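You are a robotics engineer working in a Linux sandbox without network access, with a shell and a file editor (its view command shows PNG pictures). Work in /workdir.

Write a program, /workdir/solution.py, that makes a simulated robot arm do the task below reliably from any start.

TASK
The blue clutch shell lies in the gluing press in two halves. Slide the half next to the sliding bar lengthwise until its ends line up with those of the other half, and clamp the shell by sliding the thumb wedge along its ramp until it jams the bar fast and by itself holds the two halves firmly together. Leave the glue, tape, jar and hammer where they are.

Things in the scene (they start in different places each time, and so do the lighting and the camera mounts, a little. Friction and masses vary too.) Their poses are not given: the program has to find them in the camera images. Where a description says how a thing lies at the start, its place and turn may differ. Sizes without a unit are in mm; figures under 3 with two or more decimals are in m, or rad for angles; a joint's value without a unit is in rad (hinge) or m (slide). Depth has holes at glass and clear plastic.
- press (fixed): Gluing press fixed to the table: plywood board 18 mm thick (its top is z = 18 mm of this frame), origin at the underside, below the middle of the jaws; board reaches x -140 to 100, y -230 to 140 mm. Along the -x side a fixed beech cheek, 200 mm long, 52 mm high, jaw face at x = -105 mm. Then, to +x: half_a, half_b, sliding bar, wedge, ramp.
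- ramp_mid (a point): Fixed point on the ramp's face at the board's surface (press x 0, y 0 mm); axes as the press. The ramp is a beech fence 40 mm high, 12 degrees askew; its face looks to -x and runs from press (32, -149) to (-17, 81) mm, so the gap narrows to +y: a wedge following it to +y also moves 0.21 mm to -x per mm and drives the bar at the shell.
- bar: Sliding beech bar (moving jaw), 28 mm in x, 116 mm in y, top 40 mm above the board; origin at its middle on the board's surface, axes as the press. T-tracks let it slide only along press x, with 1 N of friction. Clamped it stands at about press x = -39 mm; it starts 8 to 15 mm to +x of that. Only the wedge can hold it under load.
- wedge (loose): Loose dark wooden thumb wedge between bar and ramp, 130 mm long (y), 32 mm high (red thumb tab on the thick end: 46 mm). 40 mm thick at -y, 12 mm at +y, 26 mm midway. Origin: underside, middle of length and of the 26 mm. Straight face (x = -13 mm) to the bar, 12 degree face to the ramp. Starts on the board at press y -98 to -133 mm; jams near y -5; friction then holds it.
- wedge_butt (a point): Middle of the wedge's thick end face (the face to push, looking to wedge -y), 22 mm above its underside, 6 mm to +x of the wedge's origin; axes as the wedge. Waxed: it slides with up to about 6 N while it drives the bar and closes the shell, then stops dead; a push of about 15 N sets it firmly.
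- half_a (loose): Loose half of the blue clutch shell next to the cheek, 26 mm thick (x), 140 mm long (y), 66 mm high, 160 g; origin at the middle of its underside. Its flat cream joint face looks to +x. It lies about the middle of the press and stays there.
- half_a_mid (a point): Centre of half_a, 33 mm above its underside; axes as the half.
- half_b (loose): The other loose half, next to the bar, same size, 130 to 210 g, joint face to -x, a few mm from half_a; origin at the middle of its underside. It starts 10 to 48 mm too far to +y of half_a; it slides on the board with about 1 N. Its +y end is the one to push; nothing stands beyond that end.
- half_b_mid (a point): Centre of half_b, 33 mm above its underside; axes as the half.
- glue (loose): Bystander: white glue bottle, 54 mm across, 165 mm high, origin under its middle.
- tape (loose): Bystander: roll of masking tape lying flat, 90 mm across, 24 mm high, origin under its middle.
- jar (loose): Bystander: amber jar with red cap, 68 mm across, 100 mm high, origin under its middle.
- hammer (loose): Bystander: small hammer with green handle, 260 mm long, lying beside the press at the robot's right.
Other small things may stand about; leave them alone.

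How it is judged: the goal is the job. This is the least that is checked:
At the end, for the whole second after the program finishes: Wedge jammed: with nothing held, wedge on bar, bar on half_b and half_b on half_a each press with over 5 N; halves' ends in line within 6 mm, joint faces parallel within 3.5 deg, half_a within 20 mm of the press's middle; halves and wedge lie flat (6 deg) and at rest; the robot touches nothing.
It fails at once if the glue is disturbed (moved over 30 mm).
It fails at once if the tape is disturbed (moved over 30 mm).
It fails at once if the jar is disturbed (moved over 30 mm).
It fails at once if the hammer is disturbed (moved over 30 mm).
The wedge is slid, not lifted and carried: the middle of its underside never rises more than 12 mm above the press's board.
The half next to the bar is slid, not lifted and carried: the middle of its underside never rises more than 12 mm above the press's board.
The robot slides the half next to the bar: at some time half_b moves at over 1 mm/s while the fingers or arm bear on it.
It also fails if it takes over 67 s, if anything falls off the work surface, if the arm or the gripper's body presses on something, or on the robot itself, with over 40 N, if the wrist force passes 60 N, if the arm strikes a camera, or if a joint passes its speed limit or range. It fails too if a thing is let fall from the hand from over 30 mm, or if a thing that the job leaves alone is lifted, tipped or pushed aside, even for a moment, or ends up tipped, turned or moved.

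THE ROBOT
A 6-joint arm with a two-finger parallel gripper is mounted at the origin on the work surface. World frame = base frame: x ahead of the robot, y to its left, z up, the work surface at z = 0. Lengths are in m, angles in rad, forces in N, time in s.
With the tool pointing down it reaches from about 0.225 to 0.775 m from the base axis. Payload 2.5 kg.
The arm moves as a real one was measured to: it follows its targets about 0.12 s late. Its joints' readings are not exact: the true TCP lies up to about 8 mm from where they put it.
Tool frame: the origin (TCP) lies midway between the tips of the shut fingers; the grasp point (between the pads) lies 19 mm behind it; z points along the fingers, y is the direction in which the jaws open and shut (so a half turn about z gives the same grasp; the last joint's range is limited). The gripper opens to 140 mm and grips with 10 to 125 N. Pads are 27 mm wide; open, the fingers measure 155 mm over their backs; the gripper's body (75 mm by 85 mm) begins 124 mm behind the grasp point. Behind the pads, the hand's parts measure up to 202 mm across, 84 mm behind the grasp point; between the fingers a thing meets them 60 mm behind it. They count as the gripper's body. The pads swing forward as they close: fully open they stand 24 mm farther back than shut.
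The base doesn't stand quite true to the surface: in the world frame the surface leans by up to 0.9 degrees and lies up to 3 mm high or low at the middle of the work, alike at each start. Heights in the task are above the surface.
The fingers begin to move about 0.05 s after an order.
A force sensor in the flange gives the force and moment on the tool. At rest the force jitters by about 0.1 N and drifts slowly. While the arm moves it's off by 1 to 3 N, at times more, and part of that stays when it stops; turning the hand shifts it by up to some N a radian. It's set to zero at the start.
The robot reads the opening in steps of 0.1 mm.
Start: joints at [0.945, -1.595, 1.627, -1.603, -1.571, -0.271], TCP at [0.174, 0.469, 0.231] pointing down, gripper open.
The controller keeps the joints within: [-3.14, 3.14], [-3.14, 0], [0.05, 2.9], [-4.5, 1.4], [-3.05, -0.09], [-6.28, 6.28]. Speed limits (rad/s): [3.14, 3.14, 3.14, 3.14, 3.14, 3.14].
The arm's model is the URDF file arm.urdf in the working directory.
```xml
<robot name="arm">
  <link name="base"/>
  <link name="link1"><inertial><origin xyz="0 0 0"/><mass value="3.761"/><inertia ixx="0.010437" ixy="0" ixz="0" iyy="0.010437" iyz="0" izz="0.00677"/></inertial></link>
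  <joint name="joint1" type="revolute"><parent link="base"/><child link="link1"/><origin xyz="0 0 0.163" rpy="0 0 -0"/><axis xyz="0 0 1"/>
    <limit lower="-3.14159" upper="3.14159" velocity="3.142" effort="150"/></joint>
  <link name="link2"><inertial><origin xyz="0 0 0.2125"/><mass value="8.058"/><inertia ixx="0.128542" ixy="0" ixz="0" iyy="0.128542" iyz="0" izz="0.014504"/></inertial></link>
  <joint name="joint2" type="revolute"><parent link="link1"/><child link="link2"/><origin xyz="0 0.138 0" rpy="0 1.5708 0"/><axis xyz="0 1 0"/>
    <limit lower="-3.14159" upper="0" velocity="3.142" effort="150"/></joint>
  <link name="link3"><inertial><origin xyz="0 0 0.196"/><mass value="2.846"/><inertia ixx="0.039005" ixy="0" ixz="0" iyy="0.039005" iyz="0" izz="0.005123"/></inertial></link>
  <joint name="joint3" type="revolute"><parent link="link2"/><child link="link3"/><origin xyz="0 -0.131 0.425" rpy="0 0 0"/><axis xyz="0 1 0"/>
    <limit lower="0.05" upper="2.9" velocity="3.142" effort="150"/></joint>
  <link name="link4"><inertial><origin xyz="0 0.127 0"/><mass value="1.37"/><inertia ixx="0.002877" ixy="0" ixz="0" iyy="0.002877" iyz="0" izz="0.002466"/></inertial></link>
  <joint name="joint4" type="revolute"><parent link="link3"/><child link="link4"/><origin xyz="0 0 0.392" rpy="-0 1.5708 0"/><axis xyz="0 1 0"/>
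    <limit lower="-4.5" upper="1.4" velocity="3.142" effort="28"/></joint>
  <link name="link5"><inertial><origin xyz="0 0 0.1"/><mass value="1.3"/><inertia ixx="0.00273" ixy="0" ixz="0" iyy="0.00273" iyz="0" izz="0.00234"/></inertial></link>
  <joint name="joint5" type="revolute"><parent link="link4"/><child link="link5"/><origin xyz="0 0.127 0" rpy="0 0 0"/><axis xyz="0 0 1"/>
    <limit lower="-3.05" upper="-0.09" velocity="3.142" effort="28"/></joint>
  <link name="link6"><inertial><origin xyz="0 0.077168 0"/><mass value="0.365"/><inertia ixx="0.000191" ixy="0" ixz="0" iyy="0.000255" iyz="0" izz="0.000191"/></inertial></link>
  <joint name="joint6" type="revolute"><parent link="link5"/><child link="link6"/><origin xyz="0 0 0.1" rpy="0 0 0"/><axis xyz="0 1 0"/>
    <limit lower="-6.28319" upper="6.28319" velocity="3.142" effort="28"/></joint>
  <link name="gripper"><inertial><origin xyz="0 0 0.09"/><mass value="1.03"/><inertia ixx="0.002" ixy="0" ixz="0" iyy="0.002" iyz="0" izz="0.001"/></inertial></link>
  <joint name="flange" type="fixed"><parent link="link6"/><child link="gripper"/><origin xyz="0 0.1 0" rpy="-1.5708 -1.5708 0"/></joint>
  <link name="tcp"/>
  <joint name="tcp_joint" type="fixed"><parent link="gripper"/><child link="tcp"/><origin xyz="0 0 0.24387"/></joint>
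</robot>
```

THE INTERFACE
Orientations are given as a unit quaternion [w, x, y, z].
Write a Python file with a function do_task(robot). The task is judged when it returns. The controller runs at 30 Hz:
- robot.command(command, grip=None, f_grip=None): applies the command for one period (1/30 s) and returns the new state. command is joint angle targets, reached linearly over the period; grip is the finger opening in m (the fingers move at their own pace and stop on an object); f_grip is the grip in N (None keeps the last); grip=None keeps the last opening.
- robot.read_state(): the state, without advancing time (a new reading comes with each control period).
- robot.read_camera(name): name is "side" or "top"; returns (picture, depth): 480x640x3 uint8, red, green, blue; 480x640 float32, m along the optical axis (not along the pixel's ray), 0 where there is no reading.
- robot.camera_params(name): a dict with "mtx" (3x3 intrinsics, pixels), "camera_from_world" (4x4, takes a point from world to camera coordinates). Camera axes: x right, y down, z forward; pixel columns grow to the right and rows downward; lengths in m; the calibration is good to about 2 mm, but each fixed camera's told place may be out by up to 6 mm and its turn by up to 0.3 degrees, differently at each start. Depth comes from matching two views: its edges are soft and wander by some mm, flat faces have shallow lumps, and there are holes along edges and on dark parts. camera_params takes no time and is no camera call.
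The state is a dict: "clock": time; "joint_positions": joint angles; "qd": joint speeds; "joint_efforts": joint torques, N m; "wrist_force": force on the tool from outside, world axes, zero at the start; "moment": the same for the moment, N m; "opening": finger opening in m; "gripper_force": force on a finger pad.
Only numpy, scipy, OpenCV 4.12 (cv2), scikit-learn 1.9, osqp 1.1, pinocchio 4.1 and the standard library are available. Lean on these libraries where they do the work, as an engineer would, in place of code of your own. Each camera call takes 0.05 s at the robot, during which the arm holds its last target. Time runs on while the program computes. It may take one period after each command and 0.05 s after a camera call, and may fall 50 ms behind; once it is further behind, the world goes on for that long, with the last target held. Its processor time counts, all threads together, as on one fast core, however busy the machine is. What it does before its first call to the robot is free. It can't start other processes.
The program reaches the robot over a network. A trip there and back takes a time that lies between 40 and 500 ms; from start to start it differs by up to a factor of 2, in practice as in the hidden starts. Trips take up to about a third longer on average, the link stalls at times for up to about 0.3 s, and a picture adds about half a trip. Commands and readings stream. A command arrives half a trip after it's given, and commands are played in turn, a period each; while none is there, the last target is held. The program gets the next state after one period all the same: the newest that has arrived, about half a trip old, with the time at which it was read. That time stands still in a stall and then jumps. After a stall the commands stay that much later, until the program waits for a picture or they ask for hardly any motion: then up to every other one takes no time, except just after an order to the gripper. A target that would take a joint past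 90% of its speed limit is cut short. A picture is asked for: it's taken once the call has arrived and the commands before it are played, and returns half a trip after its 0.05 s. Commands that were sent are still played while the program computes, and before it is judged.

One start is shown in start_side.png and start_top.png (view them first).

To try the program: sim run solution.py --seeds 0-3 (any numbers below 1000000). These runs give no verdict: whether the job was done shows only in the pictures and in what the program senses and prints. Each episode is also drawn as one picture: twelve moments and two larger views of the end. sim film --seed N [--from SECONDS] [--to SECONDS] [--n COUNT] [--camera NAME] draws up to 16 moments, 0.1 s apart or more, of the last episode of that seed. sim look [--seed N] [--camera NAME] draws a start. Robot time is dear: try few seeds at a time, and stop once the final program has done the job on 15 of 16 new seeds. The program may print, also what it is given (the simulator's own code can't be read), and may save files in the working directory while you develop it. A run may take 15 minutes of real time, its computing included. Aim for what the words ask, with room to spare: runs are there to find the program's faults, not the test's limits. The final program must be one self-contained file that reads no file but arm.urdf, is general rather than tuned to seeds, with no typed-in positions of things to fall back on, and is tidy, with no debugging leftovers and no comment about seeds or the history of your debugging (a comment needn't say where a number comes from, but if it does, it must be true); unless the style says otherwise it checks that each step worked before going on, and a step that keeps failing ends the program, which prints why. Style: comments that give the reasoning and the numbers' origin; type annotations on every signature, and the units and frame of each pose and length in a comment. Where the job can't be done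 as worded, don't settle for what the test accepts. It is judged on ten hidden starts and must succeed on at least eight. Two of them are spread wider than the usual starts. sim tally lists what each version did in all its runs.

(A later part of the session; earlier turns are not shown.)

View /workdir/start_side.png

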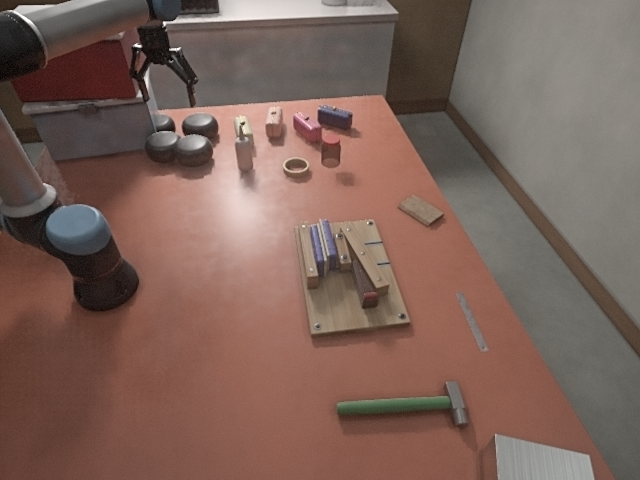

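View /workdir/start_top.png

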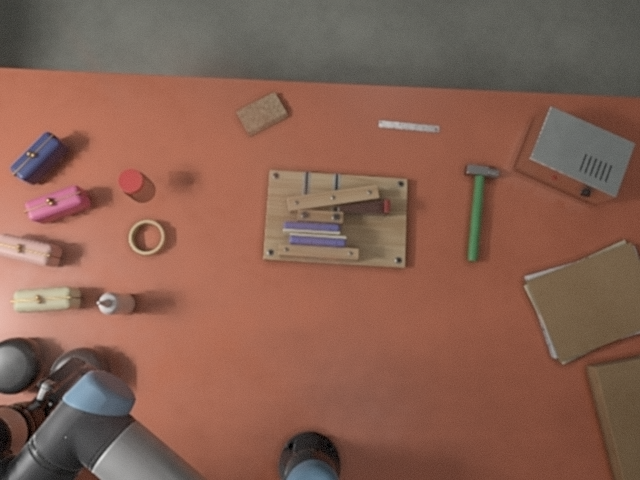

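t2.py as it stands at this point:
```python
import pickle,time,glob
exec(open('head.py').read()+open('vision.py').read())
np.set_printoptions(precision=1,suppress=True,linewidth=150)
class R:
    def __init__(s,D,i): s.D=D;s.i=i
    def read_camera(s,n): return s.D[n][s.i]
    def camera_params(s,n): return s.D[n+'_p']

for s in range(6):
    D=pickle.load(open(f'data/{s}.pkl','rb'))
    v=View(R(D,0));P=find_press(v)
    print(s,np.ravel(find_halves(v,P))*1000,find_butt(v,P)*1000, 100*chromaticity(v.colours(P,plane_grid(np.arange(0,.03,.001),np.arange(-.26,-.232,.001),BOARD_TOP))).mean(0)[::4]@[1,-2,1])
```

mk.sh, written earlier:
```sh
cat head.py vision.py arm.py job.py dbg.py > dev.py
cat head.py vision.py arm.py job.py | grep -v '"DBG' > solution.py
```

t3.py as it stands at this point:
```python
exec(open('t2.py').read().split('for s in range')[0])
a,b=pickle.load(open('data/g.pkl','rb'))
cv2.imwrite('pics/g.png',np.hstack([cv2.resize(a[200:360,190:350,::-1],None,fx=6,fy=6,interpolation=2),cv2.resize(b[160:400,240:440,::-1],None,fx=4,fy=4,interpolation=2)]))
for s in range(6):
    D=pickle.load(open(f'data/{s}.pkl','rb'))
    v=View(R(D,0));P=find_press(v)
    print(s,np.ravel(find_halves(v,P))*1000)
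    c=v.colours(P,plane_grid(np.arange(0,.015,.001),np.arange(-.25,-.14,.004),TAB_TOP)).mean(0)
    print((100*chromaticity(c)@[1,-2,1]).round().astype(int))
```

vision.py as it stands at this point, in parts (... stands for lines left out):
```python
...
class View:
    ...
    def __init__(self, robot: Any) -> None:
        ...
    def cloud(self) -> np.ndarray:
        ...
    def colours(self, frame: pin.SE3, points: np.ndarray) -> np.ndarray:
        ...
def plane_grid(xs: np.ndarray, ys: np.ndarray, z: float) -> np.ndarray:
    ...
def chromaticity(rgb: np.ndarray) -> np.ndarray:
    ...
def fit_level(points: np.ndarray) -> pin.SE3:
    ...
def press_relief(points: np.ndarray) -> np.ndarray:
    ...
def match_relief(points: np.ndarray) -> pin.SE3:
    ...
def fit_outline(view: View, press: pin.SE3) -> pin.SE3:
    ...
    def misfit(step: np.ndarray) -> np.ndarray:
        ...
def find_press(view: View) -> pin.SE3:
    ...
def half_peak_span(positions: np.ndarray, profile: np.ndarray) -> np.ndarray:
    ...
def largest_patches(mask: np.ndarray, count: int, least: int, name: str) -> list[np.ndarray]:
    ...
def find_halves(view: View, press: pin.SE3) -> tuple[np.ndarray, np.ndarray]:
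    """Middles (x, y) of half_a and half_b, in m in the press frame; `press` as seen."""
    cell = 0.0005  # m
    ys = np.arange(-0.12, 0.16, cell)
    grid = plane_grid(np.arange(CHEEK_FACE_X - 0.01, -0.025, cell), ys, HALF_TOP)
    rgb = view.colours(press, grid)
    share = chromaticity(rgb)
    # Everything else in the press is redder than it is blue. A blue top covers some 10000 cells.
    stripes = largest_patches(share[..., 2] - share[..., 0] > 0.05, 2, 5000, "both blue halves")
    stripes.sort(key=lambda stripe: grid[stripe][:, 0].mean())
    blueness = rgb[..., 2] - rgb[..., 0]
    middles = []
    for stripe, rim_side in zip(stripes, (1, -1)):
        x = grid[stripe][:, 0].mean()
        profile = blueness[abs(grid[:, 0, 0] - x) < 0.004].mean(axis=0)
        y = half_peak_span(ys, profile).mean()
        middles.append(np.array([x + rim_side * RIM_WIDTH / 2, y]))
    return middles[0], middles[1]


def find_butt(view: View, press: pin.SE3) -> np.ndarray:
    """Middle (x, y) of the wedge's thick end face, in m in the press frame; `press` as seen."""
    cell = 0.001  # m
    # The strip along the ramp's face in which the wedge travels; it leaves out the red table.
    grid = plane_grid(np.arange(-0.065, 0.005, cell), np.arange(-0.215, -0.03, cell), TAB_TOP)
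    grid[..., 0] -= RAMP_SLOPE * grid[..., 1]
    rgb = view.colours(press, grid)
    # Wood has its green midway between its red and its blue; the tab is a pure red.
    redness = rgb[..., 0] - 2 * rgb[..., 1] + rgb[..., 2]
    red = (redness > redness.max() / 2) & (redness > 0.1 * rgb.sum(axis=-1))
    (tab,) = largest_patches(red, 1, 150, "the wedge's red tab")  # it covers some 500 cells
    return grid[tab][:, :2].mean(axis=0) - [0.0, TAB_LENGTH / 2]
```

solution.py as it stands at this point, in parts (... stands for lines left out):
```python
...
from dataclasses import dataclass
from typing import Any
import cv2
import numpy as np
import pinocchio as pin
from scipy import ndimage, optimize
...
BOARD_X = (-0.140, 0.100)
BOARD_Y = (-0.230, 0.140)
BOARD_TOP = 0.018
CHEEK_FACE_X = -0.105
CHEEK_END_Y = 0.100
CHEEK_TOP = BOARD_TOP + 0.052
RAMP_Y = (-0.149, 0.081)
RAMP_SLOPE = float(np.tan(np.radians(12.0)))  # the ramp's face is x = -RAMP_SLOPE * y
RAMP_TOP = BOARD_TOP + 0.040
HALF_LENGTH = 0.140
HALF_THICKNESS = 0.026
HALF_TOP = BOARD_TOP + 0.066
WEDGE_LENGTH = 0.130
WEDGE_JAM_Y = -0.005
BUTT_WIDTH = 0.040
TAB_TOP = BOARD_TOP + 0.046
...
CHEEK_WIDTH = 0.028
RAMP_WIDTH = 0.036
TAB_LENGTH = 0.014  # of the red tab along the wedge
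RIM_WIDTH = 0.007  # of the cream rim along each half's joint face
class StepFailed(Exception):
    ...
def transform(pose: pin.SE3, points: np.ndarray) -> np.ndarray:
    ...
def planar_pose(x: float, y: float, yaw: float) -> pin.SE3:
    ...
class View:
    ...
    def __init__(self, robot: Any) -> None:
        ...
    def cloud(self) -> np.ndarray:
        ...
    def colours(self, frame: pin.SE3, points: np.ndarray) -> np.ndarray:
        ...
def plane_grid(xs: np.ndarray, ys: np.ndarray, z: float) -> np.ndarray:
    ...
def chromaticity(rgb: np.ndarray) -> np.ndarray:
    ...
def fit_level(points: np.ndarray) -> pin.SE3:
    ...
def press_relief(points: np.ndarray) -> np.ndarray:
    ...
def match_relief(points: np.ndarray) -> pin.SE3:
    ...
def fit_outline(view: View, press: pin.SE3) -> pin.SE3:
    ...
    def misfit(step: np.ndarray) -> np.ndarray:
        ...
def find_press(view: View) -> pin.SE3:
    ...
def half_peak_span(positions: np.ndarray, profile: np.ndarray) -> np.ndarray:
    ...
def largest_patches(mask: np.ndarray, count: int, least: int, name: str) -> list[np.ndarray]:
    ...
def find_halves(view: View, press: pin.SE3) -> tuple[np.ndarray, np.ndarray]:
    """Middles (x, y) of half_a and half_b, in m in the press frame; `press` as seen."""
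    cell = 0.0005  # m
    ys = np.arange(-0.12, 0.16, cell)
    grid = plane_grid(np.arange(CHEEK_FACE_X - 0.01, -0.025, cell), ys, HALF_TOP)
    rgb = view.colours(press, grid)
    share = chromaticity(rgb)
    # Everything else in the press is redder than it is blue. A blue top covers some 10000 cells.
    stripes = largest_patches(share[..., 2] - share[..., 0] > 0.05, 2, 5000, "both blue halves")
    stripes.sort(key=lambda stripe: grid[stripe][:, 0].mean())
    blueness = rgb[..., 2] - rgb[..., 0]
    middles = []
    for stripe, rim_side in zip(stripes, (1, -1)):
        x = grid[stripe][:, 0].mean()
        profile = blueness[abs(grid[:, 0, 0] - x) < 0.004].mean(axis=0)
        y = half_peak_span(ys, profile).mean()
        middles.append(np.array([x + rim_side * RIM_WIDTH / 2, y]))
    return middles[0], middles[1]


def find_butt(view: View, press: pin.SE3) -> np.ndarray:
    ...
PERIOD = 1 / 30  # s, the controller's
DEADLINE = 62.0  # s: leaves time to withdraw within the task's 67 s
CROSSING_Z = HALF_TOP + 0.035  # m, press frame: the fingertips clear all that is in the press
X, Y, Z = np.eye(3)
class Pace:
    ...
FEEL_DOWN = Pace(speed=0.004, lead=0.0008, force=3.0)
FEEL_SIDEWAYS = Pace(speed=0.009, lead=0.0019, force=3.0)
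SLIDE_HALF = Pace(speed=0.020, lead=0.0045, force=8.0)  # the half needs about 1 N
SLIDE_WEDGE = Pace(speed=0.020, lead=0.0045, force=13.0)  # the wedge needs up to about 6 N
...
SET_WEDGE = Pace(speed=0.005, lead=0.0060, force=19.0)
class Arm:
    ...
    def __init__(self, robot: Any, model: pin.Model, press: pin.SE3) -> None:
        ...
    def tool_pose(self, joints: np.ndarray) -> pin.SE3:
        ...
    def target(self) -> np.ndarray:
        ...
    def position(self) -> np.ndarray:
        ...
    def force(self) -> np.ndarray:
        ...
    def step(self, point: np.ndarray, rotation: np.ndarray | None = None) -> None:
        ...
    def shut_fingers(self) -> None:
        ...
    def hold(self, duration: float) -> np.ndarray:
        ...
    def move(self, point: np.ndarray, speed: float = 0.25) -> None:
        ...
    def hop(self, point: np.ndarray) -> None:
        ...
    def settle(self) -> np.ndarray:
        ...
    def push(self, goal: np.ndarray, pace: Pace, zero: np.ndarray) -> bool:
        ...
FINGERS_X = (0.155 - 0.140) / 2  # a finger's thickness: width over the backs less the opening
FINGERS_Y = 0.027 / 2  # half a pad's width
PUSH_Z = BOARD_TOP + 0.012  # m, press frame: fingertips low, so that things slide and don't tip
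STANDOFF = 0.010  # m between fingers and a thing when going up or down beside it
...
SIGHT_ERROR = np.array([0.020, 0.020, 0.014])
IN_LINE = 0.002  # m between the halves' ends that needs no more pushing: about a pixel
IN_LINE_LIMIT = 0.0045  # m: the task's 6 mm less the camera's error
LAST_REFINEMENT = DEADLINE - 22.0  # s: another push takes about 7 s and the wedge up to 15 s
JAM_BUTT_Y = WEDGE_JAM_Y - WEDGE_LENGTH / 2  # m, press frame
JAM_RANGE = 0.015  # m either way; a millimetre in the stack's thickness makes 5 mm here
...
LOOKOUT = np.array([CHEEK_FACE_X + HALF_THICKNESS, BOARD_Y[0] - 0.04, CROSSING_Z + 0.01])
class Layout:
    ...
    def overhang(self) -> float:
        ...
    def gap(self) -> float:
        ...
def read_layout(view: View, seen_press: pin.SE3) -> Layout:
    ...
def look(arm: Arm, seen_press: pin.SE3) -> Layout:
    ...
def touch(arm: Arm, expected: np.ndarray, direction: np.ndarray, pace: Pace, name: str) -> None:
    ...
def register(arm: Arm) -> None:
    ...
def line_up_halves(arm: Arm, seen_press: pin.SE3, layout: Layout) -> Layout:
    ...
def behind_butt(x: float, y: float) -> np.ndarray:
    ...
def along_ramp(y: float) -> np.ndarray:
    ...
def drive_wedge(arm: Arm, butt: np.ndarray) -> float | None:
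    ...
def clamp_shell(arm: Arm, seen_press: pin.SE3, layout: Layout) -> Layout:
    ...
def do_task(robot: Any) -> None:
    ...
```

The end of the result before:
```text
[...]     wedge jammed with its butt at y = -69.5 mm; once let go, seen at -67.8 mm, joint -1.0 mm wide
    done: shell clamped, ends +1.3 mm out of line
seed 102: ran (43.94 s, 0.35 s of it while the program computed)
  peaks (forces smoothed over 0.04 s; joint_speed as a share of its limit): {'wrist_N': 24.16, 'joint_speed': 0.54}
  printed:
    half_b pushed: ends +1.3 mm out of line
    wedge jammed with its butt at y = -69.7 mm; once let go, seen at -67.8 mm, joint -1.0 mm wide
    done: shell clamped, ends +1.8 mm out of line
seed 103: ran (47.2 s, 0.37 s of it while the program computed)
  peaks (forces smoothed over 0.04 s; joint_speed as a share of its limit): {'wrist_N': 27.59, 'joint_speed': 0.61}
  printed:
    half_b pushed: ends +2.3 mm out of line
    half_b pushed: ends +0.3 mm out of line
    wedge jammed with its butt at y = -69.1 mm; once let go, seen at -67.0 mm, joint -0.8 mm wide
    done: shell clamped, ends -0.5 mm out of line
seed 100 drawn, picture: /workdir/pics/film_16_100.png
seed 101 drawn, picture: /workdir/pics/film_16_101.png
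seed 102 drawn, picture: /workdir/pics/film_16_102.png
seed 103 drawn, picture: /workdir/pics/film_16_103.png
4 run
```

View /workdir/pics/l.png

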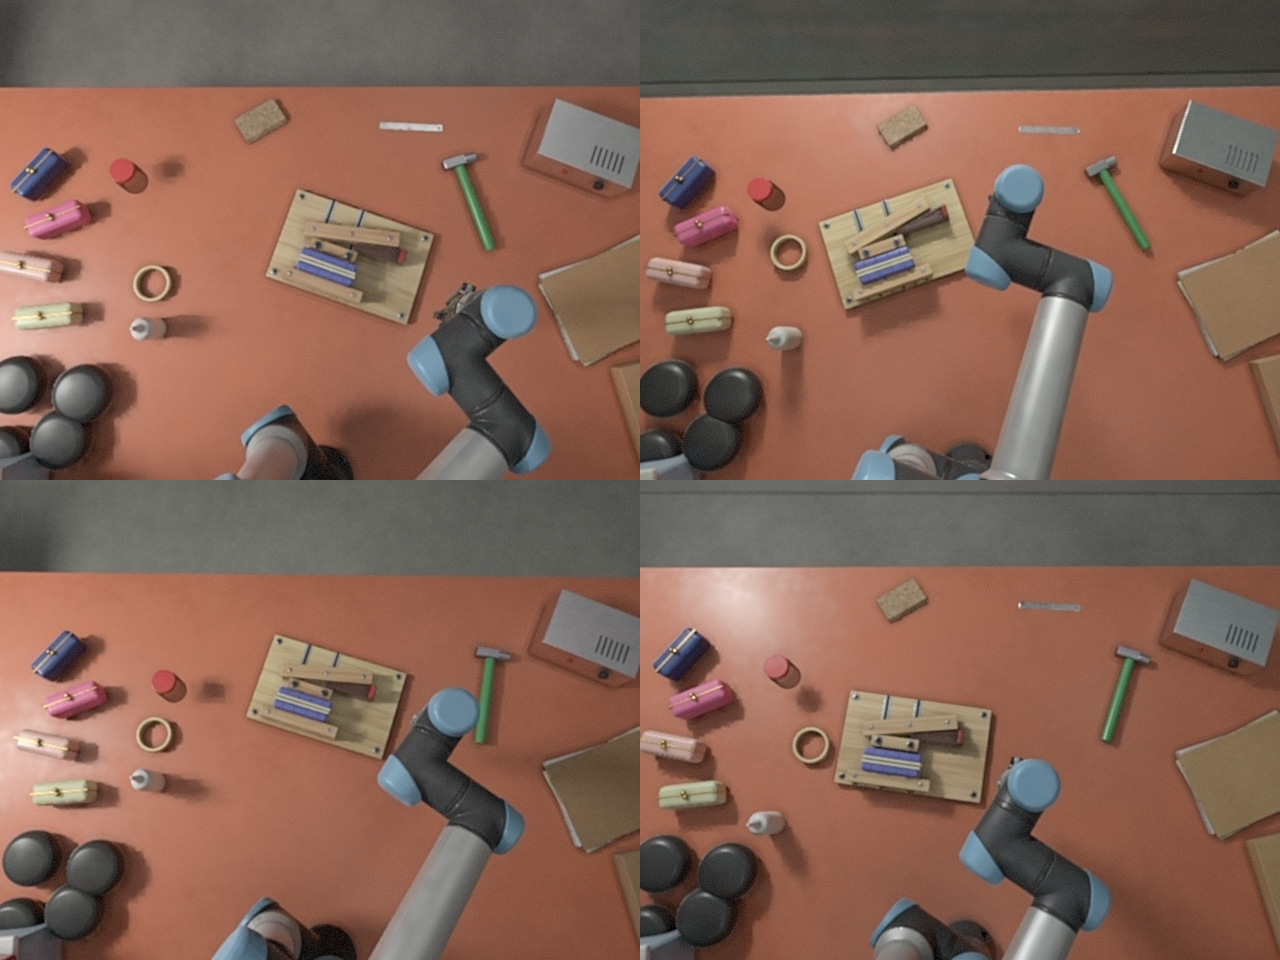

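```bash
cd /workdir; cat > t5.py <<'E'
import pickle,glob
from solution import *
class R:
    def __init__(s,D): s.D=D
    def read_camera(s,n): return s.D[n][0]
    def camera_params(s,n): return s.D[n+'_p']
rng=np.random.default_rng(0)
for g in ([.45]*3,[1.5]*3,[1.15,1,.85],[.88,1,1.12]):
    out=[]
    for s in range(6):
        v=View(R(pickle.load(open(f'data/{s}.pkl','rb'))));P=find_press(v);L=read_layout(v,P)
        v.picture=np.clip(v.picture*g+rng.normal(0,2,v.picture.shape),0,255).astype('float32')
        try:
            Q=find_press(v);M=read_layout(v,Q)
            out.append(np.round([np.linalg.norm(P.translation-Q.translation)*1e3,(L.overhang-M.overhang)*1e3,np.linalg.norm(L.butt-M.butt)*1e3],1).tolist())
        except StepFailed as e: out.append(str(e))
    print(g,out)
E
python t5.py; awk 'length>100' solution.py; sed -n '/- motion/,$p' solution.py
```

```text
[0.45, 0.45, 0.45] [[0.1, 0.0, 1.1], [0.8, 0.3, 0.3], [0.2, -0.3, 0.8], [0.2, -0.8, 0.5], [0.3, 0.3, 0.7], [0.1, -0.3, 0.1]]
[1.5, 1.5, 1.5] [[0.3, 0.5, 0.2], [0.4, 0.3, 0.9], [0.4, 0.3, 0.5], [0.3, 0.5, 0.4], [0.4, -0.3, 0.3], [0.3, 0.0, 0.4]]
[1.15, 1, 0.85] ['cannot see both blue halves', 'cannot see both blue halves', 'cannot see both blue halves', 'cannot see both blue halves', 'cannot see both blue halves', 'cannot see both blue halves']
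[0.88, 1, 1.12] [[0.0, 0.0, 0.5], [0.2, 0.3, 0.5], [0.1, 0.0, 0.5], [0.0, -1.0, 0.7], [0.1, 0.0, 0.0], [0.1, -0.5, 0.2]]
# ---------------------------------------------------------------------------- motion

PERIOD = 1 / 30  # s, the controller's
DEADLINE = 62.0  # s: leaves time to withdraw within the task's 67 s
CROSSING_Z = HALF_TOP + 0.035  # m, press frame: the fingertips clear all that is in the press
X, Y, Z = np.eye(3)


@dataclass(frozen=True)
class Pace:
    """How to advance towards a contact.

    Readings trail the targets by about 0.2 s, and by more when the link stalls, so a force
    threshold alone acts late. Keeping the target within `lead` of the last position read
    bounds the force at about lead times stiffness, whatever the delay. Pressing on board
    and cheek gave a stiffness of about 32 N/mm downwards, 8 N/mm in y and 14 N/mm in x.
    """

    speed: float  # m/s
    lead: float  # m
    force: float  # N against the motion at which to stop


FEEL_DOWN = Pace(speed=0.004, lead=0.0008, force=3.0)
FEEL_SIDEWAYS = Pace(speed=0.009, lead=0.0019, force=3.0)
SLIDE_HALF = Pace(speed=0.020, lead=0.0045, force=8.0)  # the half needs about 1 N
SLIDE_WEDGE = Pace(speed=0.020, lead=0.0045, force=13.0)  # the wedge needs up to about 6 N
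# 15 N set the wedge firmly and the sensor may be 3 N out. The arm's lag adds some 6 N more,
# which tightens the clamp and is still far from the wrist's limit of 60 N.
SET_WEDGE = Pace(speed=0.005, lead=0.0060, force=19.0)


class Arm:
    """Moves the shut fingers, pointing down, to TCP positions given in the press frame (m).

    The pads' 27 mm width lies along press y: both pushes then load the fingers across
    their hinges, where they are stiff, and the narrow side passes between bar and ramp.
    """

    def __init__(self, robot: Any, model: pin.Model, press: pin.SE3) -> None:
        self.robot = robot
        self.model, self.data = model, model.createData()
        self.tcp_frame = model.getFrameId("tcp")
        self.press = press.copy()  # world, m; touch corrects it to suit the arm's readings
        self.state = robot.read_state()
        self.joints = np.array(self.state["joint_positions"])  # last targets, rad
        # Tool axes in the world frame: of the two equivalent turns, the one nearer the start.
        turns = [press.rotation @ np.column_stack([s * Y, s * X, -Z]) for s in (1, -1)]
        start = self.tool_pose(self.joints).rotation
        self.rotation = max(turns, key=lambda turn: np.trace(start.T @ turn))

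    def tool_pose(self, joints: np.ndarray) -> pin.SE3:
        """Pose of the TCP (world, m) for joint angles in rad."""
        pin.framesForwardKinematics(self.model, self.data, joints)
        return self.data.oMf[self.tcp_frame].copy()

    def target(self) -> np.ndarray:
        """Where the TCP was last told to go (press frame, m)."""
        return self.press.actInv(self.tool_pose(self.joints).translation)

    def position(self) -> np.ndarray:
        """Where the newest reading has the TCP (press frame, m)."""
        return self.press.actInv(self.tool_pose(self.state["joint_positions"]).translation)

    def force(self) -> np.ndarray:
        """The newest reading of the force on the tool (press axes, N)."""
        return self.press.rotation.T @ self.state["wrist_force"]

    def step(self, point: np.ndarray, rotation: np.ndarray | None = None) -> None:
        """Command a nearby TCP position (press frame, m) and tool axes (world) for one period."""
        goal = pin.SE3(self.rotation if rotation is None else rotation, self.press.act(point))
        joints = self.joints.copy()
        for _ in range(10):  # Newton steps from the last target, which keep the arm's posture
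            error = pin.log6(self.tool_pose(joints).actInv(goal)).vector
            if np.linalg.norm(error) < 1e-6:
                break
            jacobian = pin.computeFrameJacobian(self.model, self.data, joints, self.tcp_frame)
            joints += np.linalg.solve(jacobian, error)
        else:
            raise StepFailed(f"the arm cannot reach {goal.translation.round(3)} m")
        lower, upper = self.model.lowerPositionLimit, self.model.upperPositionLimit
        if np.any((joints < lower) | (joints > upper)):
            raise StepFailed(f"{goal.translation.round(3)} m lies beyond a joint's range")
        self.joints = joints
        self.state = self.robot.command(joints)

    def shut_fingers(self) -> None:
        """Order the fingers shut, firmly enough to act as one; they close as the arm moves on."""
        self.state = self.robot.command(self.joints, grip=0.0, f_grip=60.0)

    def hold(self, duration: float) -> np.ndarray:
        """Keep the target for `duration` (s); returns the median force (press axes, N)."""
        point, forces = self.target(), []
        for _ in range(round(duration / PERIOD)):
            self.step(point)
            forces.append(self.force())
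        return np.median(forces, axis=0)

    def move(self, point: np.ndarray, speed: float = 0.25) -> None:
        """Go straight to a point (press frame, m) at a mean `speed` (m/s), with minimum jerk."""
        start, rotation = self.target(), self.tool_pose(self.joints).rotation
        turn = pin.log3(rotation.T @ self.rotation)
        distance = np.linalg.norm(point - start)
        # Short moves are held to about 2 m/s^2 instead, and turns to a mean of 1 rad/s.
        duration = max(distance / speed, np.sqrt(3 * distance), np.linalg.norm(turn), PERIOD)
        for t in np.linspace(0, 1, int(np.ceil(duration / PERIOD)) + 1)[1:]:
            share = t**3 * (10 - 15 * t + 6 * t**2)
            self.step(start + share * (point - start), rotation @ pin.exp3(share * turn))

    def hop(self, point: np.ndarray) -> None:
        """Go to a point (press frame, m) by rising, crossing above the press and descending."""
        if self.state["clock"] > DEADLINE:
            raise StepFailed("no time is left for another push")
        self.move(np.append(self.target()[:2], CROSSING_Z))
        self.move(np.append(point[:2], CROSSING_Z))
        self.move(point, speed=0.12)

    def settle(self) -> np.ndarray:
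        """Wait until the arm has arrived; returns the force sensor's zero there (press axes, N)."""
        for _ in range(round(3.0 / PERIOD)):  # far longer than the link's worst delay
            if np.linalg.norm(self.position() - self.target()) < 0.0003:
                return self.hold(0.23)
            self.hold(PERIOD)
        raise StepFailed("the arm is held back from its target")

    def push(self, goal: np.ndarray, pace: Pace, zero: np.ndarray) -> bool:
        """Advance to `goal` (press frame, m); True if the pace's force was met on the way.

        `zero` is the force reading without contact (press axes, N).
        """
        start = self.target()
        length = float(np.linalg.norm(goal - start))
        direction = (goal - start) / max(length, 1e-9)
        travel = 0.0
        while travel < length:
            if self.state["clock"] > DEADLINE:
                self.move(self.target() - 2 * pace.lead * direction, speed=0.03)
                raise StepFailed("time ran out during a push")
            # A true contact persists when the target stops, unlike a spike of sensor error.
            if ((zero - self.force()) @ direction > pace.force
                    and (zero - self.hold(0.1)) @ direction > pace.force):
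                return True
            leash = (self.position() - start) @ direction + pace.lead
            travel = max(travel, min(travel + pace.speed * PERIOD, leash, length))
            self.step(start + travel * direction)
        return False


# ---------------------------------------------------------------------------- the job

# From the TCP to the outside of the shut fingers (m, press axes).
FINGERS_X = (0.155 - 0.140) / 2  # a finger's thickness: width over the backs less the opening
FINGERS_Y = 0.027 / 2  # half a pad's width

PUSH_Z = BOARD_TOP + 0.012  # m, press frame: fingertips low, so that things slide and don't tip
STANDOFF = 0.010  # m between fingers and a thing when going up or down beside it
# How far out a face may be along press x, y, z before it is touched (m): 6 mm for the camera's
# place, 8 mm for the arm and, sideways, 6 mm for 0.3 degrees of the camera's turn at 1.2 m.
SIGHT_ERROR = np.array([0.020, 0.020, 0.014])
IN_LINE = 0.002  # m between the halves' ends that needs no more pushing: about a pixel
IN_LINE_LIMIT = 0.0045  # m: the task's 6 mm less the camera's error
LAST_REFINEMENT = DEADLINE - 22.0  # s: another push takes about 7 s and the wedge up to 15 s
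JAM_BUTT_Y = WEDGE_JAM_Y - WEDGE_LENGTH / 2  # m, press frame
JAM_RANGE = 0.015  # m either way; a millimetre in the stack's thickness makes 5 mm here
# TCP position (press frame, m) at which the arm hides neither shell nor wedge from the top
# camera: beyond the -y end, because the forearm lies to the -y side of the hand.
LOOKOUT = np.array([CHEEK_FACE_X + HALF_THICKNESS, BOARD_Y[0] - 0.04, CROSSING_Z + 0.01])


@dataclass(frozen=True)
class Layout:
    """Positions (x, y) of the loose parts, in m in the press frame."""

    half_a: np.ndarray
    half_b: np.ndarray
    butt: np.ndarray

    @property
    def overhang(self) -> float:
        """How far half_b lies to +y of half_a (m)."""
        return float(self.half_b[1] - self.half_a[1])

    @property
    def gap(self) -> float:
        """Width of the joint between the halves (m)."""
        return float(self.half_b[0] - self.half_a[0] - HALF_THICKNESS)


def read_layout(view: View, seen_press: pin.SE3) -> Layout:
    """Locate the loose parts; measured against `seen_press` (world, m), camera error cancels."""
    return Layout(*find_halves(view, seen_press), find_butt(view, seen_press))


def look(arm: Arm, seen_press: pin.SE3) -> Layout:
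    """Take the arm out of the way and locate the loose parts; `seen_press` in world, m."""
    arm.move(np.append(arm.target()[:2], CROSSING_Z))
    arm.move(LOOKOUT)
    arm.settle()
    return read_layout(View(arm.robot), seen_press)


def touch(arm: Arm, expected: np.ndarray, direction: np.ndarray, pace: Pace, name: str) -> None:
    """Feel for a fixed face and shift the arm's press frame along `direction` to agree with it.

    `expected` is the TCP's position at contact (press frame, m), `direction` a press axis.
    """
    arm.move(expected - SIGHT_ERROR * direction, speed=0.17)
    if not arm.push(expected + SIGHT_ERROR * direction, pace, arm.settle()):
        raise StepFailed(f"the fingers did not meet {name} where the camera saw it")
    error = (arm.position() - expected) @ direction
    arm.press.translation += arm.press.rotation @ (error * direction)
    arm.move(expected - STANDOFF * direction)


def register(arm: Arm) -> None:
    """Bring the arm to the press and correct its press frame by touch, one axis at a time."""
    board = np.array([-0.07, -0.15, BOARD_TOP])  # bare board between cheek and wedge
    arm.shut_fingers()
    arm.move(np.append(board[:2], arm.target()[2]), speed=0.3)  # start height clears the glue
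    if arm.state["opening"] > 0.003:
        raise StepFailed("the fingers did not shut")
    touch(arm, board, -Z, FEEL_DOWN, "the board")
    z = CHEEK_TOP - 0.02  # only the pads, whose size is known, reach below the cheek's top
    end = np.array([CHEEK_FACE_X - CHEEK_WIDTH / 2, -CHEEK_END_Y - FINGERS_Y, z])
    touch(arm, end, Y, FEEL_SIDEWAYS, "the cheek's end")
    # The jaw face is free for 30 mm beyond half_a; half of the pad's width goes in there.
    face = np.array([CHEEK_FACE_X + FINGERS_X, -CHEEK_END_Y, z])
    arm.move(np.append(face[0] + SIGHT_ERROR[0], arm.target()[1:]))
    touch(arm, face, -X, FEEL_SIDEWAYS, "the cheek's jaw face")


def line_up_halves(arm: Arm, seen_press: pin.SE3, layout: Layout) -> Layout:
    """Push half_b until the camera shows the ends in line; `seen_press` in world, m."""
    last_side, stop_y = 0.0, 0.0
    for _ in range(3):
        side = float(np.sign(layout.overhang))  # the end that sticks out is the one to push
        reach = side * (HALF_LENGTH / 2 + FINGERS_Y)  # half's middle to TCP
        # A repeat goes on by what is left, which takes out any error that touch has missed.
        stop_y = stop_y - layout.overhang if side == last_side else layout.half_a[1] + reach
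        last_side = side
        x, y = layout.half_b
        arm.hop(np.array([x, y + reach + side * STANDOFF, PUSH_Z]))
        if arm.push(np.array([x, stop_y, PUSH_Z]), SLIDE_HALF, arm.settle()):
            print("half_b resisted the push")
            last_side = 0.0  # the stop was not reached, so it says nothing about the next
        arm.hold(0.2)  # the lagging arm finishes the stroke
        arm.move(arm.target() + side * STANDOFF * Y)
        layout = look(arm, seen_press)
        print(f"half_b pushed: ends {layout.overhang * 1000:+.1f} mm out of line")
        hurried = arm.state["clock"] > LAST_REFINEMENT
        if abs(layout.overhang) <= (IN_LINE_LIMIT if hurried else IN_LINE):
            break
    if abs(layout.overhang) > IN_LINE_LIMIT:
        raise StepFailed("three pushes did not bring the halves' ends into line")
    return layout


def behind_butt(x: float, y: float) -> np.ndarray:
    """TCP position for pushing a wedge whose butt's middle is at x, y (all press frame, m)."""
    # The butt's middle is 6 mm to +x of the wedge's. Pushing behind the latter keeps the
    # tip from swinging away from the ramp and into the end of the bar.
    return np.array([x - 0.006, y - FINGERS_Y, PUSH_Z])


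def along_ramp(y: float) -> np.ndarray:
    """TCP position for pushing a wedge on the ramp with its butt at y (press frame, m)."""
    return behind_butt(-RAMP_SLOPE * y - BUTT_WIDTH / 2, y)


def drive_wedge(arm: Arm, butt: np.ndarray) -> float | None:
    """Push the wedge from `butt` (x, y; press frame, m) until it stops, and let go of it.

    Returns the butt's y (press frame, m) under the setting force, or None if it never took it.
    """
    x, y = butt
    arm.hop(behind_butt(x, y - STANDOFF))
    zero = arm.settle()
    slow_y = JAM_BUTT_Y - JAM_RANGE
    meet_y = -(x + BUTT_WIDTH / 2) / RAMP_SLOPE  # going straight, it meets the ramp here
    if y < slow_y:
        for leg_y in (np.clip(meet_y, y, slow_y), slow_y):
            if arm.push(along_ramp(leg_y), SLIDE_WEDGE, zero):
                break
    set_y = None
    end = along_ramp(JAM_BUTT_Y + JAM_RANGE)
    while set_y is None and arm.push(end, SET_WEDGE, zero):
        # A jammed wedge keeps up its resistance; one that only caught slips on and is followed.
        arm.hold(0.3)
        if (zero - arm.hold(0.3)) @ Y > SET_WEDGE.force:
            set_y = float(arm.position()[1] + FINGERS_Y)
    arm.move(arm.target() - (STANDOFF + SET_WEDGE.lead) * Y, speed=0.03)
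    return set_y


def clamp_shell(arm: Arm, seen_press: pin.SE3, layout: Layout) -> Layout:
    """Jam the wedge and check that it stays put by itself; `seen_press` in world, m."""
    for _ in range(2):
        set_y = drive_wedge(arm, layout.butt)
        layout = look(arm, seen_press)
        # The margins on what the camera sees are one to two of its 2.5 mm pixels.
        if set_y is None:
            fault = "the wedge never took the setting force"
        elif set_y < JAM_BUTT_Y - JAM_RANGE:
            fault = "the wedge stuck short of its seat"
        elif layout.butt[1] < set_y - 0.005:
            fault = "the wedge slid back when let go"
        elif layout.gap > 0.003:
            fault = "the joint between the halves is still open"
        else:
            print(f"wedge jammed with its butt at y = {set_y * 1000:.1f} mm; once let go, seen at "
                  f"{layout.butt[1] * 1000:.1f} mm, joint {layout.gap * 1000:.1f} mm wide")
            return layout
        print(fault)
    raise StepFailed(f"after two pushes {fault}")


def do_task(robot: Any) -> None:
    """Do the whole job, or print why it had to stop."""
    model = pin.buildModelFromUrdf("arm.urdf")
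    try:
        view = View(robot)
        seen_press = find_press(view)
        layout = read_layout(view, seen_press)
        arm = Arm(robot, model, seen_press)
        register(arm)
        layout = line_up_halves(arm, seen_press, layout)
        layout = clamp_shell(arm, seen_press, layout)
        if abs(layout.overhang) > IN_LINE_LIMIT:
            raise StepFailed(f"clamping left the ends {layout.overhang * 1000:+.1f} mm out of line")
        print(f"done: shell clamped, ends {layout.overhang * 1000:+.1f} mm out of line")
    except StepFailed as failure:
        print(f"stopped: {failure}")
```

```bash
cd /workdir; python - <<'E'
import pickle
from solution import *
class R:
    def __init__(s,D): s.D=D
    def read_camera(s,n): return s.D[n][0]
    def camera_params(s,n): return s.D[n+'_p']
for s in range(6):
    v=View(R(pickle.load(open(f'data/{s}.pkl','rb'))));P=find_press(v)
    w=v.colours(P,plane_grid(np.arange(.06,.09,.002),np.arange(-.02,.02,.002),BOARD_TOP));print(np.median(w[...,2]/w[...,0]))
s=open('vision.py').read()
a="    rgb = view.colours(press, grid)\n    share = chromaticity(rgb)\n"
assert s.count(a)==1
s=s.replace(a,'''    rgb = view.colours(press, grid)
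    # Take out the light's tint, using the bare board behind the ramp as the reference.
    behind_ramp = plane_grid(np.arange(0.06, 0.09, cell), np.arange(-0.02, 0.02, cell), BOARD_TOP)
    wood = view.colours(press, behind_ramp).mean(axis=(0, 1))
    rgb[..., 2] *= BOARD_BLUE_TO_RED * wood[0] / wood[2]
    share = chromaticity(rgb)
''')
open('vision.py','w').write(s)
s=open('head.py').read()
s=s.replace("joint face\n\n","joint face\n\nBOARD_BLUE_TO_RED = 0.72  # the plywood's usual colour ratio in the top camera's pictures\n\n")
open('head.py','w').write(s)
E
sh mk.sh; python t5.py; python t2.py | cut -c1-48
cat > t6.py <<'E'
from solution import *
import itertools
m=pin.buildModelFromUrdf('arm.urdf')
class F:
    def __init__(s): s.q=np.array([0.945,-1.595,1.627,-1.603,-1.571,-0.271]);s.v=0
    def read_state(s): return dict(joint_positions=s.q,clock=0)
    def command(s,q,**k): s.v=max(s.v,abs(q-s.q).max()*30/3.14);s.q=q.copy();return s.read_state()
for x in(.45,.55,.72):
  o=[]
  for y,a in itertools.product((-.15,.28),(-32,0,32)):
    f=F();arm=Arm(f,m,planar_pose(x,y,np.radians(a)))
    try:
        arm.move(np.array([-.07,-.15,.23]),.3);arm.move(np.array([-.07,-.15,.03]),.17);arm.hop(np.array([-.06,.145,.03]));arm.move(np.array([-.06,.09,CROSSING_Z]));arm.move(LOOKOUT);arm.hop(np.array([.005,-.22,.03]));o.append(round(float(f.v),2))
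    except StepFailed as e:o.append(str(e))
  print(x,o)
E
python t6.py
```

```text
0.7257744
0.719504
0.69216835
0.71342564
0.70397043
0.7333632
[0.45, 0.45, 0.45] [[0.1, 0.0, 1.1], [0.8, 0.3, 0.3], [0.2, -0.5, 0.8], [0.2, -1.0, 0.5], [0.3, 0.3, 0.7], [0.1, -0.3, 0.1]]
[1.5, 1.5, 1.5] [[0.3, 0.3, 0.2], 'cannot see both blue halves', [0.4, -0.3, 0.5], [0.3, 0.3, 0.4], [0.4, -0.3, 0.3], [0.3, 0.3, 0.4]]
[1.15, 1, 0.85] [[0.1, 0.0, 0.2], [0.0, 0.8, 0.6], [0.1, 0.0, 0.4], [0.0, -0.5, 0.3], [0.1, 0.0, 0.3], [0.1, 0.0, 0.4]]
[0.88, 1, 1.12] [[0.0, 0.0, 0.5], [0.2, 0.5, 0.5], [0.1, -0.5, 0.5], [0.0, -0.5, 0.7], [0.1, 0.0, 0.0], [0.1, 0.0, 0.2]]
0 [-90.3   1.3 -60.3  35.8] [   9.4 -169.1] [10.
1 [-91.    3.8 -61.8  32.8] [   8.3 -184.2] [10.
2 [-90.7  -3.2 -61.7  30. ] [  10.9 -180.6] [12.
3 [-92.2   1.  -63.3  25.8] [   9.4 -169.4] [10.
4 [-90.7   3.  -61.4  37.5] [  10.3 -160.7] [10.
5 [-90.6  -1.7 -59.8  30.5] [  11.1 -164.2] [10.
0.45 [0.73, 0.73, 0.74, 0.46, 0.62, 0.76]
0.55 [0.59, 0.62, 0.65, 0.42, 0.54, 0.66]
0.72 [0.45, 0.49, 'the arm cannot reach [ 0.778 -0.388  0.128] m', 0.63, 0.43, 0.53]
```

```bash
cd /workdir; sed -i 's/2, 5000, "both/2, 3000, "both/' vision.py; sh mk.sh; python t5.py | sed -n 2p; md5sum solution.py; sim run solution.py --seeds 200-207 | grep -v printed
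```

```text
[1.5, 1.5, 1.5] [[0.3, 0.3, 0.2], [0.4, 0.0, 0.9], [0.4, -0.3, 0.5], [0.3, 0.3, 0.4], [0.4, -0.3, 0.3], [0.3, 0.3, 0.4]]
627f290ed33b357d6a98f8dc71ec794c  solution.py
seed 200: ran (42.16 s, 0.36 s of it while the program computed)
  peaks (forces smoothed over 0.04 s; joint_speed as a share of its limit): {'wrist_N': 24.16, 'joint_speed': 0.47}
    half_b pushed: ends +0.3 mm out of line
    wedge jammed with its butt at y = -68.9 mm; once let go, seen at -68.2 mm, joint -0.3 mm wide
    done: shell clamped, ends -0.5 mm out of line
seed 201: ran (41.2 s, 0.38 s of it while the program computed)
  peaks (forces smoothed over 0.04 s; joint_speed as a share of its limit): {'wrist_N': 23.77, 'joint_speed': 0.57}
    half_b pushed: ends +1.3 mm out of line
    wedge jammed with its butt at y = -69.3 mm; once let go, seen at -67.7 mm, joint -1.0 mm wide
    done: shell clamped, ends +1.3 mm out of line
seed 202: ran (44.81 s, 0.38 s of it while the program computed)
  peaks (forces smoothed over 0.04 s; joint_speed as a share of its limit): {'wrist_N': 24.98, 'joint_speed': 0.59}
    half_b pushed: ends +1.5 mm out of line
    wedge jammed with its butt at y = -69.6 mm; once let go, seen at -67.7 mm, joint -1.0 mm wide
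    done: shell clamped, ends +1.3 mm out of line
seed 203: ran (49.88 s, 0.38 s of it while the program computed)
  peaks (forces smoothed over 0.04 s; joint_speed as a share of its limit): {'wrist_N': 26.71, 'joint_speed': 0.57}
    half_b pushed: ends +2.5 mm out of line
    half_b pushed: ends +0.0 mm out of line
    wedge jammed with its butt at y = -69.8 mm; once let go, seen at -67.2 mm, joint -0.7 mm wide
    done: shell clamped, ends +0.0 mm out of line
seed 204: ran (42.57 s, 0.33 s of it while the program computed)
  peaks (forces smoothed over 0.04 s; joint_speed as a share of its limit): {'wrist_N': 24.83, 'joint_speed': 0.49}
    half_b pushed: ends -0.3 mm out of line
    wedge jammed with its butt at y = -69.2 mm; once let go, seen at -68.0 mm, joint -0.1 mm wide
    done: shell clamped, ends -0.3 mm out of line
seed 205: ran (42.14 s, 0.33 s of it while the program computed)
  peaks (forces smoothed over 0.04 s; joint_speed as a share of its limit): {'wrist_N': 23.15, 'joint_speed': 0.46}
    half_b pushed: ends +1.3 mm out of line
    wedge jammed with its butt at y = -69.3 mm; once let go, seen at -67.8 mm, joint -1.0 mm wide
    done: shell clamped, ends +1.5 mm out of line
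seed 206: ran (46.98 s, 0.37 s of it while the program computed)
  peaks (forces smoothed over 0.04 s; joint_speed as a share of its limit): {'wrist_N': 24.56, 'joint_speed': 0.56}
    half_b pushed: ends +2.3 mm out of line
    half_b pushed: ends -0.3 mm out of line
    wedge jammed with its butt at y = -69.6 mm; once let go, seen at -67.4 mm, joint -0.4 mm wide
    done: shell clamped, ends -0.3 mm out of line
seed 207: ran (42.98 s, 0.35 s of it while the program computed)
  peaks (forces smoothed over 0.04 s; joint_speed as a share of its limit): {'wrist_N': 26.06, 'joint_speed': 0.57}
    half_b pushed: ends +1.8 mm out of line
    wedge jammed with its butt at y = -69.4 mm; once let go, seen at -67.3 mm, joint 1.0 mm wide
    done: shell clamped, ends +0.8 mm out of line
seed 200 drawn, picture: /workdir/pics/film_24_200.png
seed 201 drawn, picture: /workdir/pics/film_24_201.png
seed 202 drawn, picture: /workdir/pics/film_24_202.png
seed 203 drawn, picture: /workdir/pics/film_24_203.png
seed 204 drawn, picture: /workdir/pics/film_24_204.png
seed 205 drawn, picture: /workdir/pics/film_24_205.png
seed 206 drawn, picture: /workdir/pics/film_24_206.png
seed 207 drawn, picture: /workdir/pics/film_24_207.png
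8 run
```

```bash
cd /workdir; md5sum solution.py; sim run solution.py --seeds 208-215 | grep -v printed; sim tally; python - <<'E'
import cv2,glob,numpy as np
ims=[cv2.resize(cv2.imread(glob.glob(f'pics/film_*_{s}.png')[0])[790:1010,150:450],None,fx=1.6,fy=1.6,interpolation=2) for s in range(200,216)]
cv2.imwrite('pics/ends.png',np.vstack([np.hstack(ims[i:i+4]) for i in range(0,16,4)]))
E
grep -n -i "dbg\|seed\|pickle" solution.py
```

View /workdir/pics/ends.png

```text
627f290ed33b357d6a98f8dc71ec794c  solution.py
seed 208: ran (47.83 s, 0.37 s of it while the program computed)
  peaks (forces smoothed over 0.04 s; joint_speed as a share of its limit): {'wrist_N': 26.0, 'joint_speed': 0.54}
    half_b pushed: ends +2.8 mm out of line
    half_b pushed: ends -0.3 mm out of line
    wedge jammed with its butt at y = -69.1 mm; once let go, seen at -67.2 mm, joint -0.6 mm wide
    done: shell clamped, ends -0.3 mm out of line
seed 209: ran (44.4 s, 0.36 s of it while the program computed)
  peaks (forces smoothed over 0.04 s; joint_speed as a share of its limit): {'wrist_N': 25.37, 'joint_speed': 0.46}
    half_b pushed: ends +0.5 mm out of line
    wedge jammed with its butt at y = -68.9 mm; once let go, seen at -68.6 mm, joint -0.7 mm wide
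    done: shell clamped, ends +0.0 mm out of line
seed 210: ran (41.88 s, 0.36 s of it while the program computed)
  peaks (forces smoothed over 0.04 s; joint_speed as a share of its limit): {'wrist_N': 22.48, 'joint_speed': 0.57}
    half_b pushed: ends +0.8 mm out of line
    wedge jammed with its butt at y = -69.4 mm; once let go, seen at -68.1 mm, joint -0.8 mm wide
    done: shell clamped, ends +0.5 mm out of line
seed 211: ran (43.02 s, 0.36 s of it while the program computed)
  peaks (forces smoothed over 0.04 s; joint_speed as a share of its limit): {'wrist_N': 27.55, 'joint_speed': 0.53}
    half_b pushed: ends +0.8 mm out of line
    wedge jammed with its butt at y = -68.8 mm; once let go, seen at -68.3 mm, joint -0.7 mm wide
    done: shell clamped, ends +0.5 mm out of line
seed 212: ran (51.83 s, 0.35 s of it while the program computed)
  peaks (forces smoothed over 0.04 s; joint_speed as a share of its limit): {'wrist_N': 27.88, 'joint_speed': 0.63}
    half_b pushed: ends +2.0 mm out of line
    half_b pushed: ends -0.5 mm out of line
    wedge jammed with its butt at y = -69.0 mm; once let go, seen at -67.2 mm, joint -1.3 mm wide
    done: shell clamped, ends -0.5 mm out of line
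seed 213: ran (40.01 s, 0.35 s of it while the program computed)
  peaks (forces smoothed over 0.04 s; joint_speed as a share of its limit): {'wrist_N': 22.77, 'joint_speed': 0.53}
    half_b pushed: ends +1.3 mm out of line
    wedge jammed with its butt at y = -69.7 mm; once let go, seen at -68.1 mm, joint -0.9 mm wide
    done: shell clamped, ends +1.0 mm out of line
seed 214: ran (42.03 s, 0.35 s of it while the program computed)
  peaks (forces smoothed over 0.04 s; joint_speed as a share of its limit): {'wrist_N': 26.24, 'joint_speed': 0.62}
    half_b pushed: ends +1.0 mm out of line
    wedge jammed with its butt at y = -68.9 mm; once let go, seen at -68.3 mm, joint -1.3 mm wide
    done: shell clamped, ends +1.0 mm out of line
seed 215: ran (46.03 s, 0.36 s of it while the program computed)
  peaks (forces smoothed over 0.04 s; joint_speed as a share of its limit): {'wrist_N': 25.79, 'joint_speed': 0.56}
    half_b pushed: ends +2.5 mm out of line
    half_b pushed: ends +0.8 mm out of line
    wedge jammed with its butt at y = -69.1 mm; once let go, seen at -66.9 mm, joint -0.5 mm wide
    done: shell clamped, ends +0.3 mm out of line
seed 208 drawn, picture: /workdir/pics/film_32_208.png
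seed 209 drawn, picture: /workdir/pics/film_32_209.png
seed 210 drawn, picture: /workdir/pics/film_32_210.png
seed 211 drawn, picture: /workdir/pics/film_32_211.png
seed 212 drawn, picture: /workdir/pics/film_32_212.png
seed 213 drawn, picture: /workdir/pics/film_32_213.png
seed 214 drawn, picture: /workdir/pics/film_32_214.png
seed 215 drawn, picture: /workdir/pics/film_32_215.png
8 run
version 1, grab.py: 6 runs, on seeds 0-5; peak wrist force 0 N, highest fall 0 mm, largest shift of a thing to be left alone 0 mm
version 2, probe.py: 1 runs, on seeds 0; peak wrist force 50 N, highest fall 0 mm, largest shift of a thing to be left alone 0 mm
version 3, dev.py: 2 runs, on seeds 0-1; peak wrist force 24 N, highest fall 0 mm, largest shift of a thing to be left alone 0 mm
version 4, holdtest.py: 2 runs, on seeds 4-5; peak wrist force 24 N, highest fall 0 mm, largest shift of a thing to be left alone 0 mm
version 5, holdtest.py: 1 runs, on seeds 5; peak wrist force 27 N, highest fall 0 mm, largest shift of a thing to be left alone 0 mm
version 6, solution.py: 4 runs, on seeds 100-103; peak wrist force 28 N, highest fall 0 mm, largest shift of a thing to be left alone 0 mm
version 7, solution.py as it stands: 16 runs, on seeds 200-215; peak wrist force 28 N, highest fall 0 mm, largest shift of a thing to be left alone 0 mm
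```

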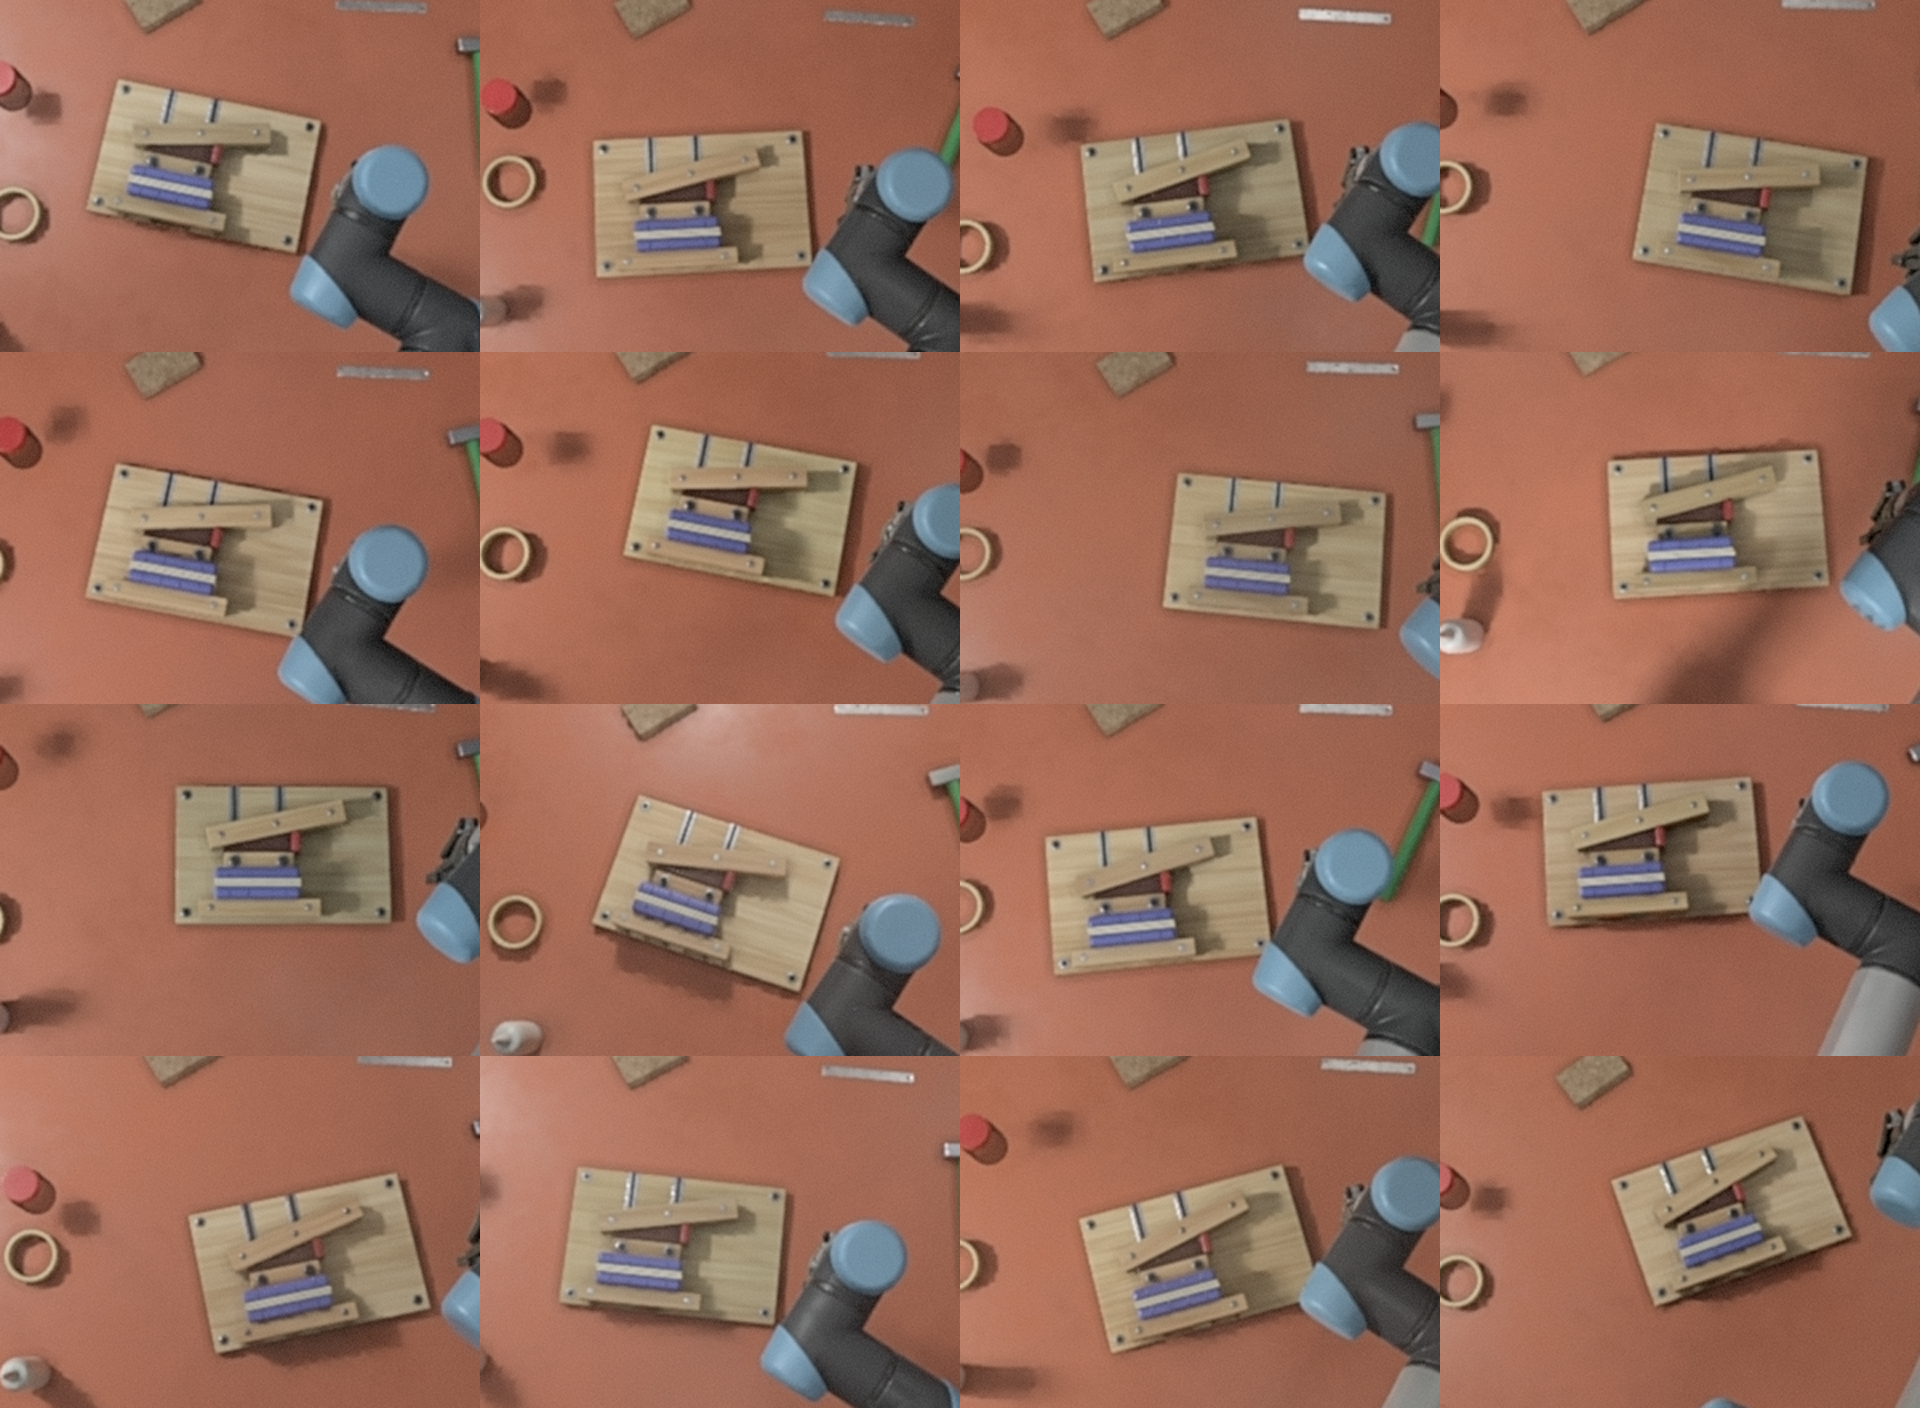

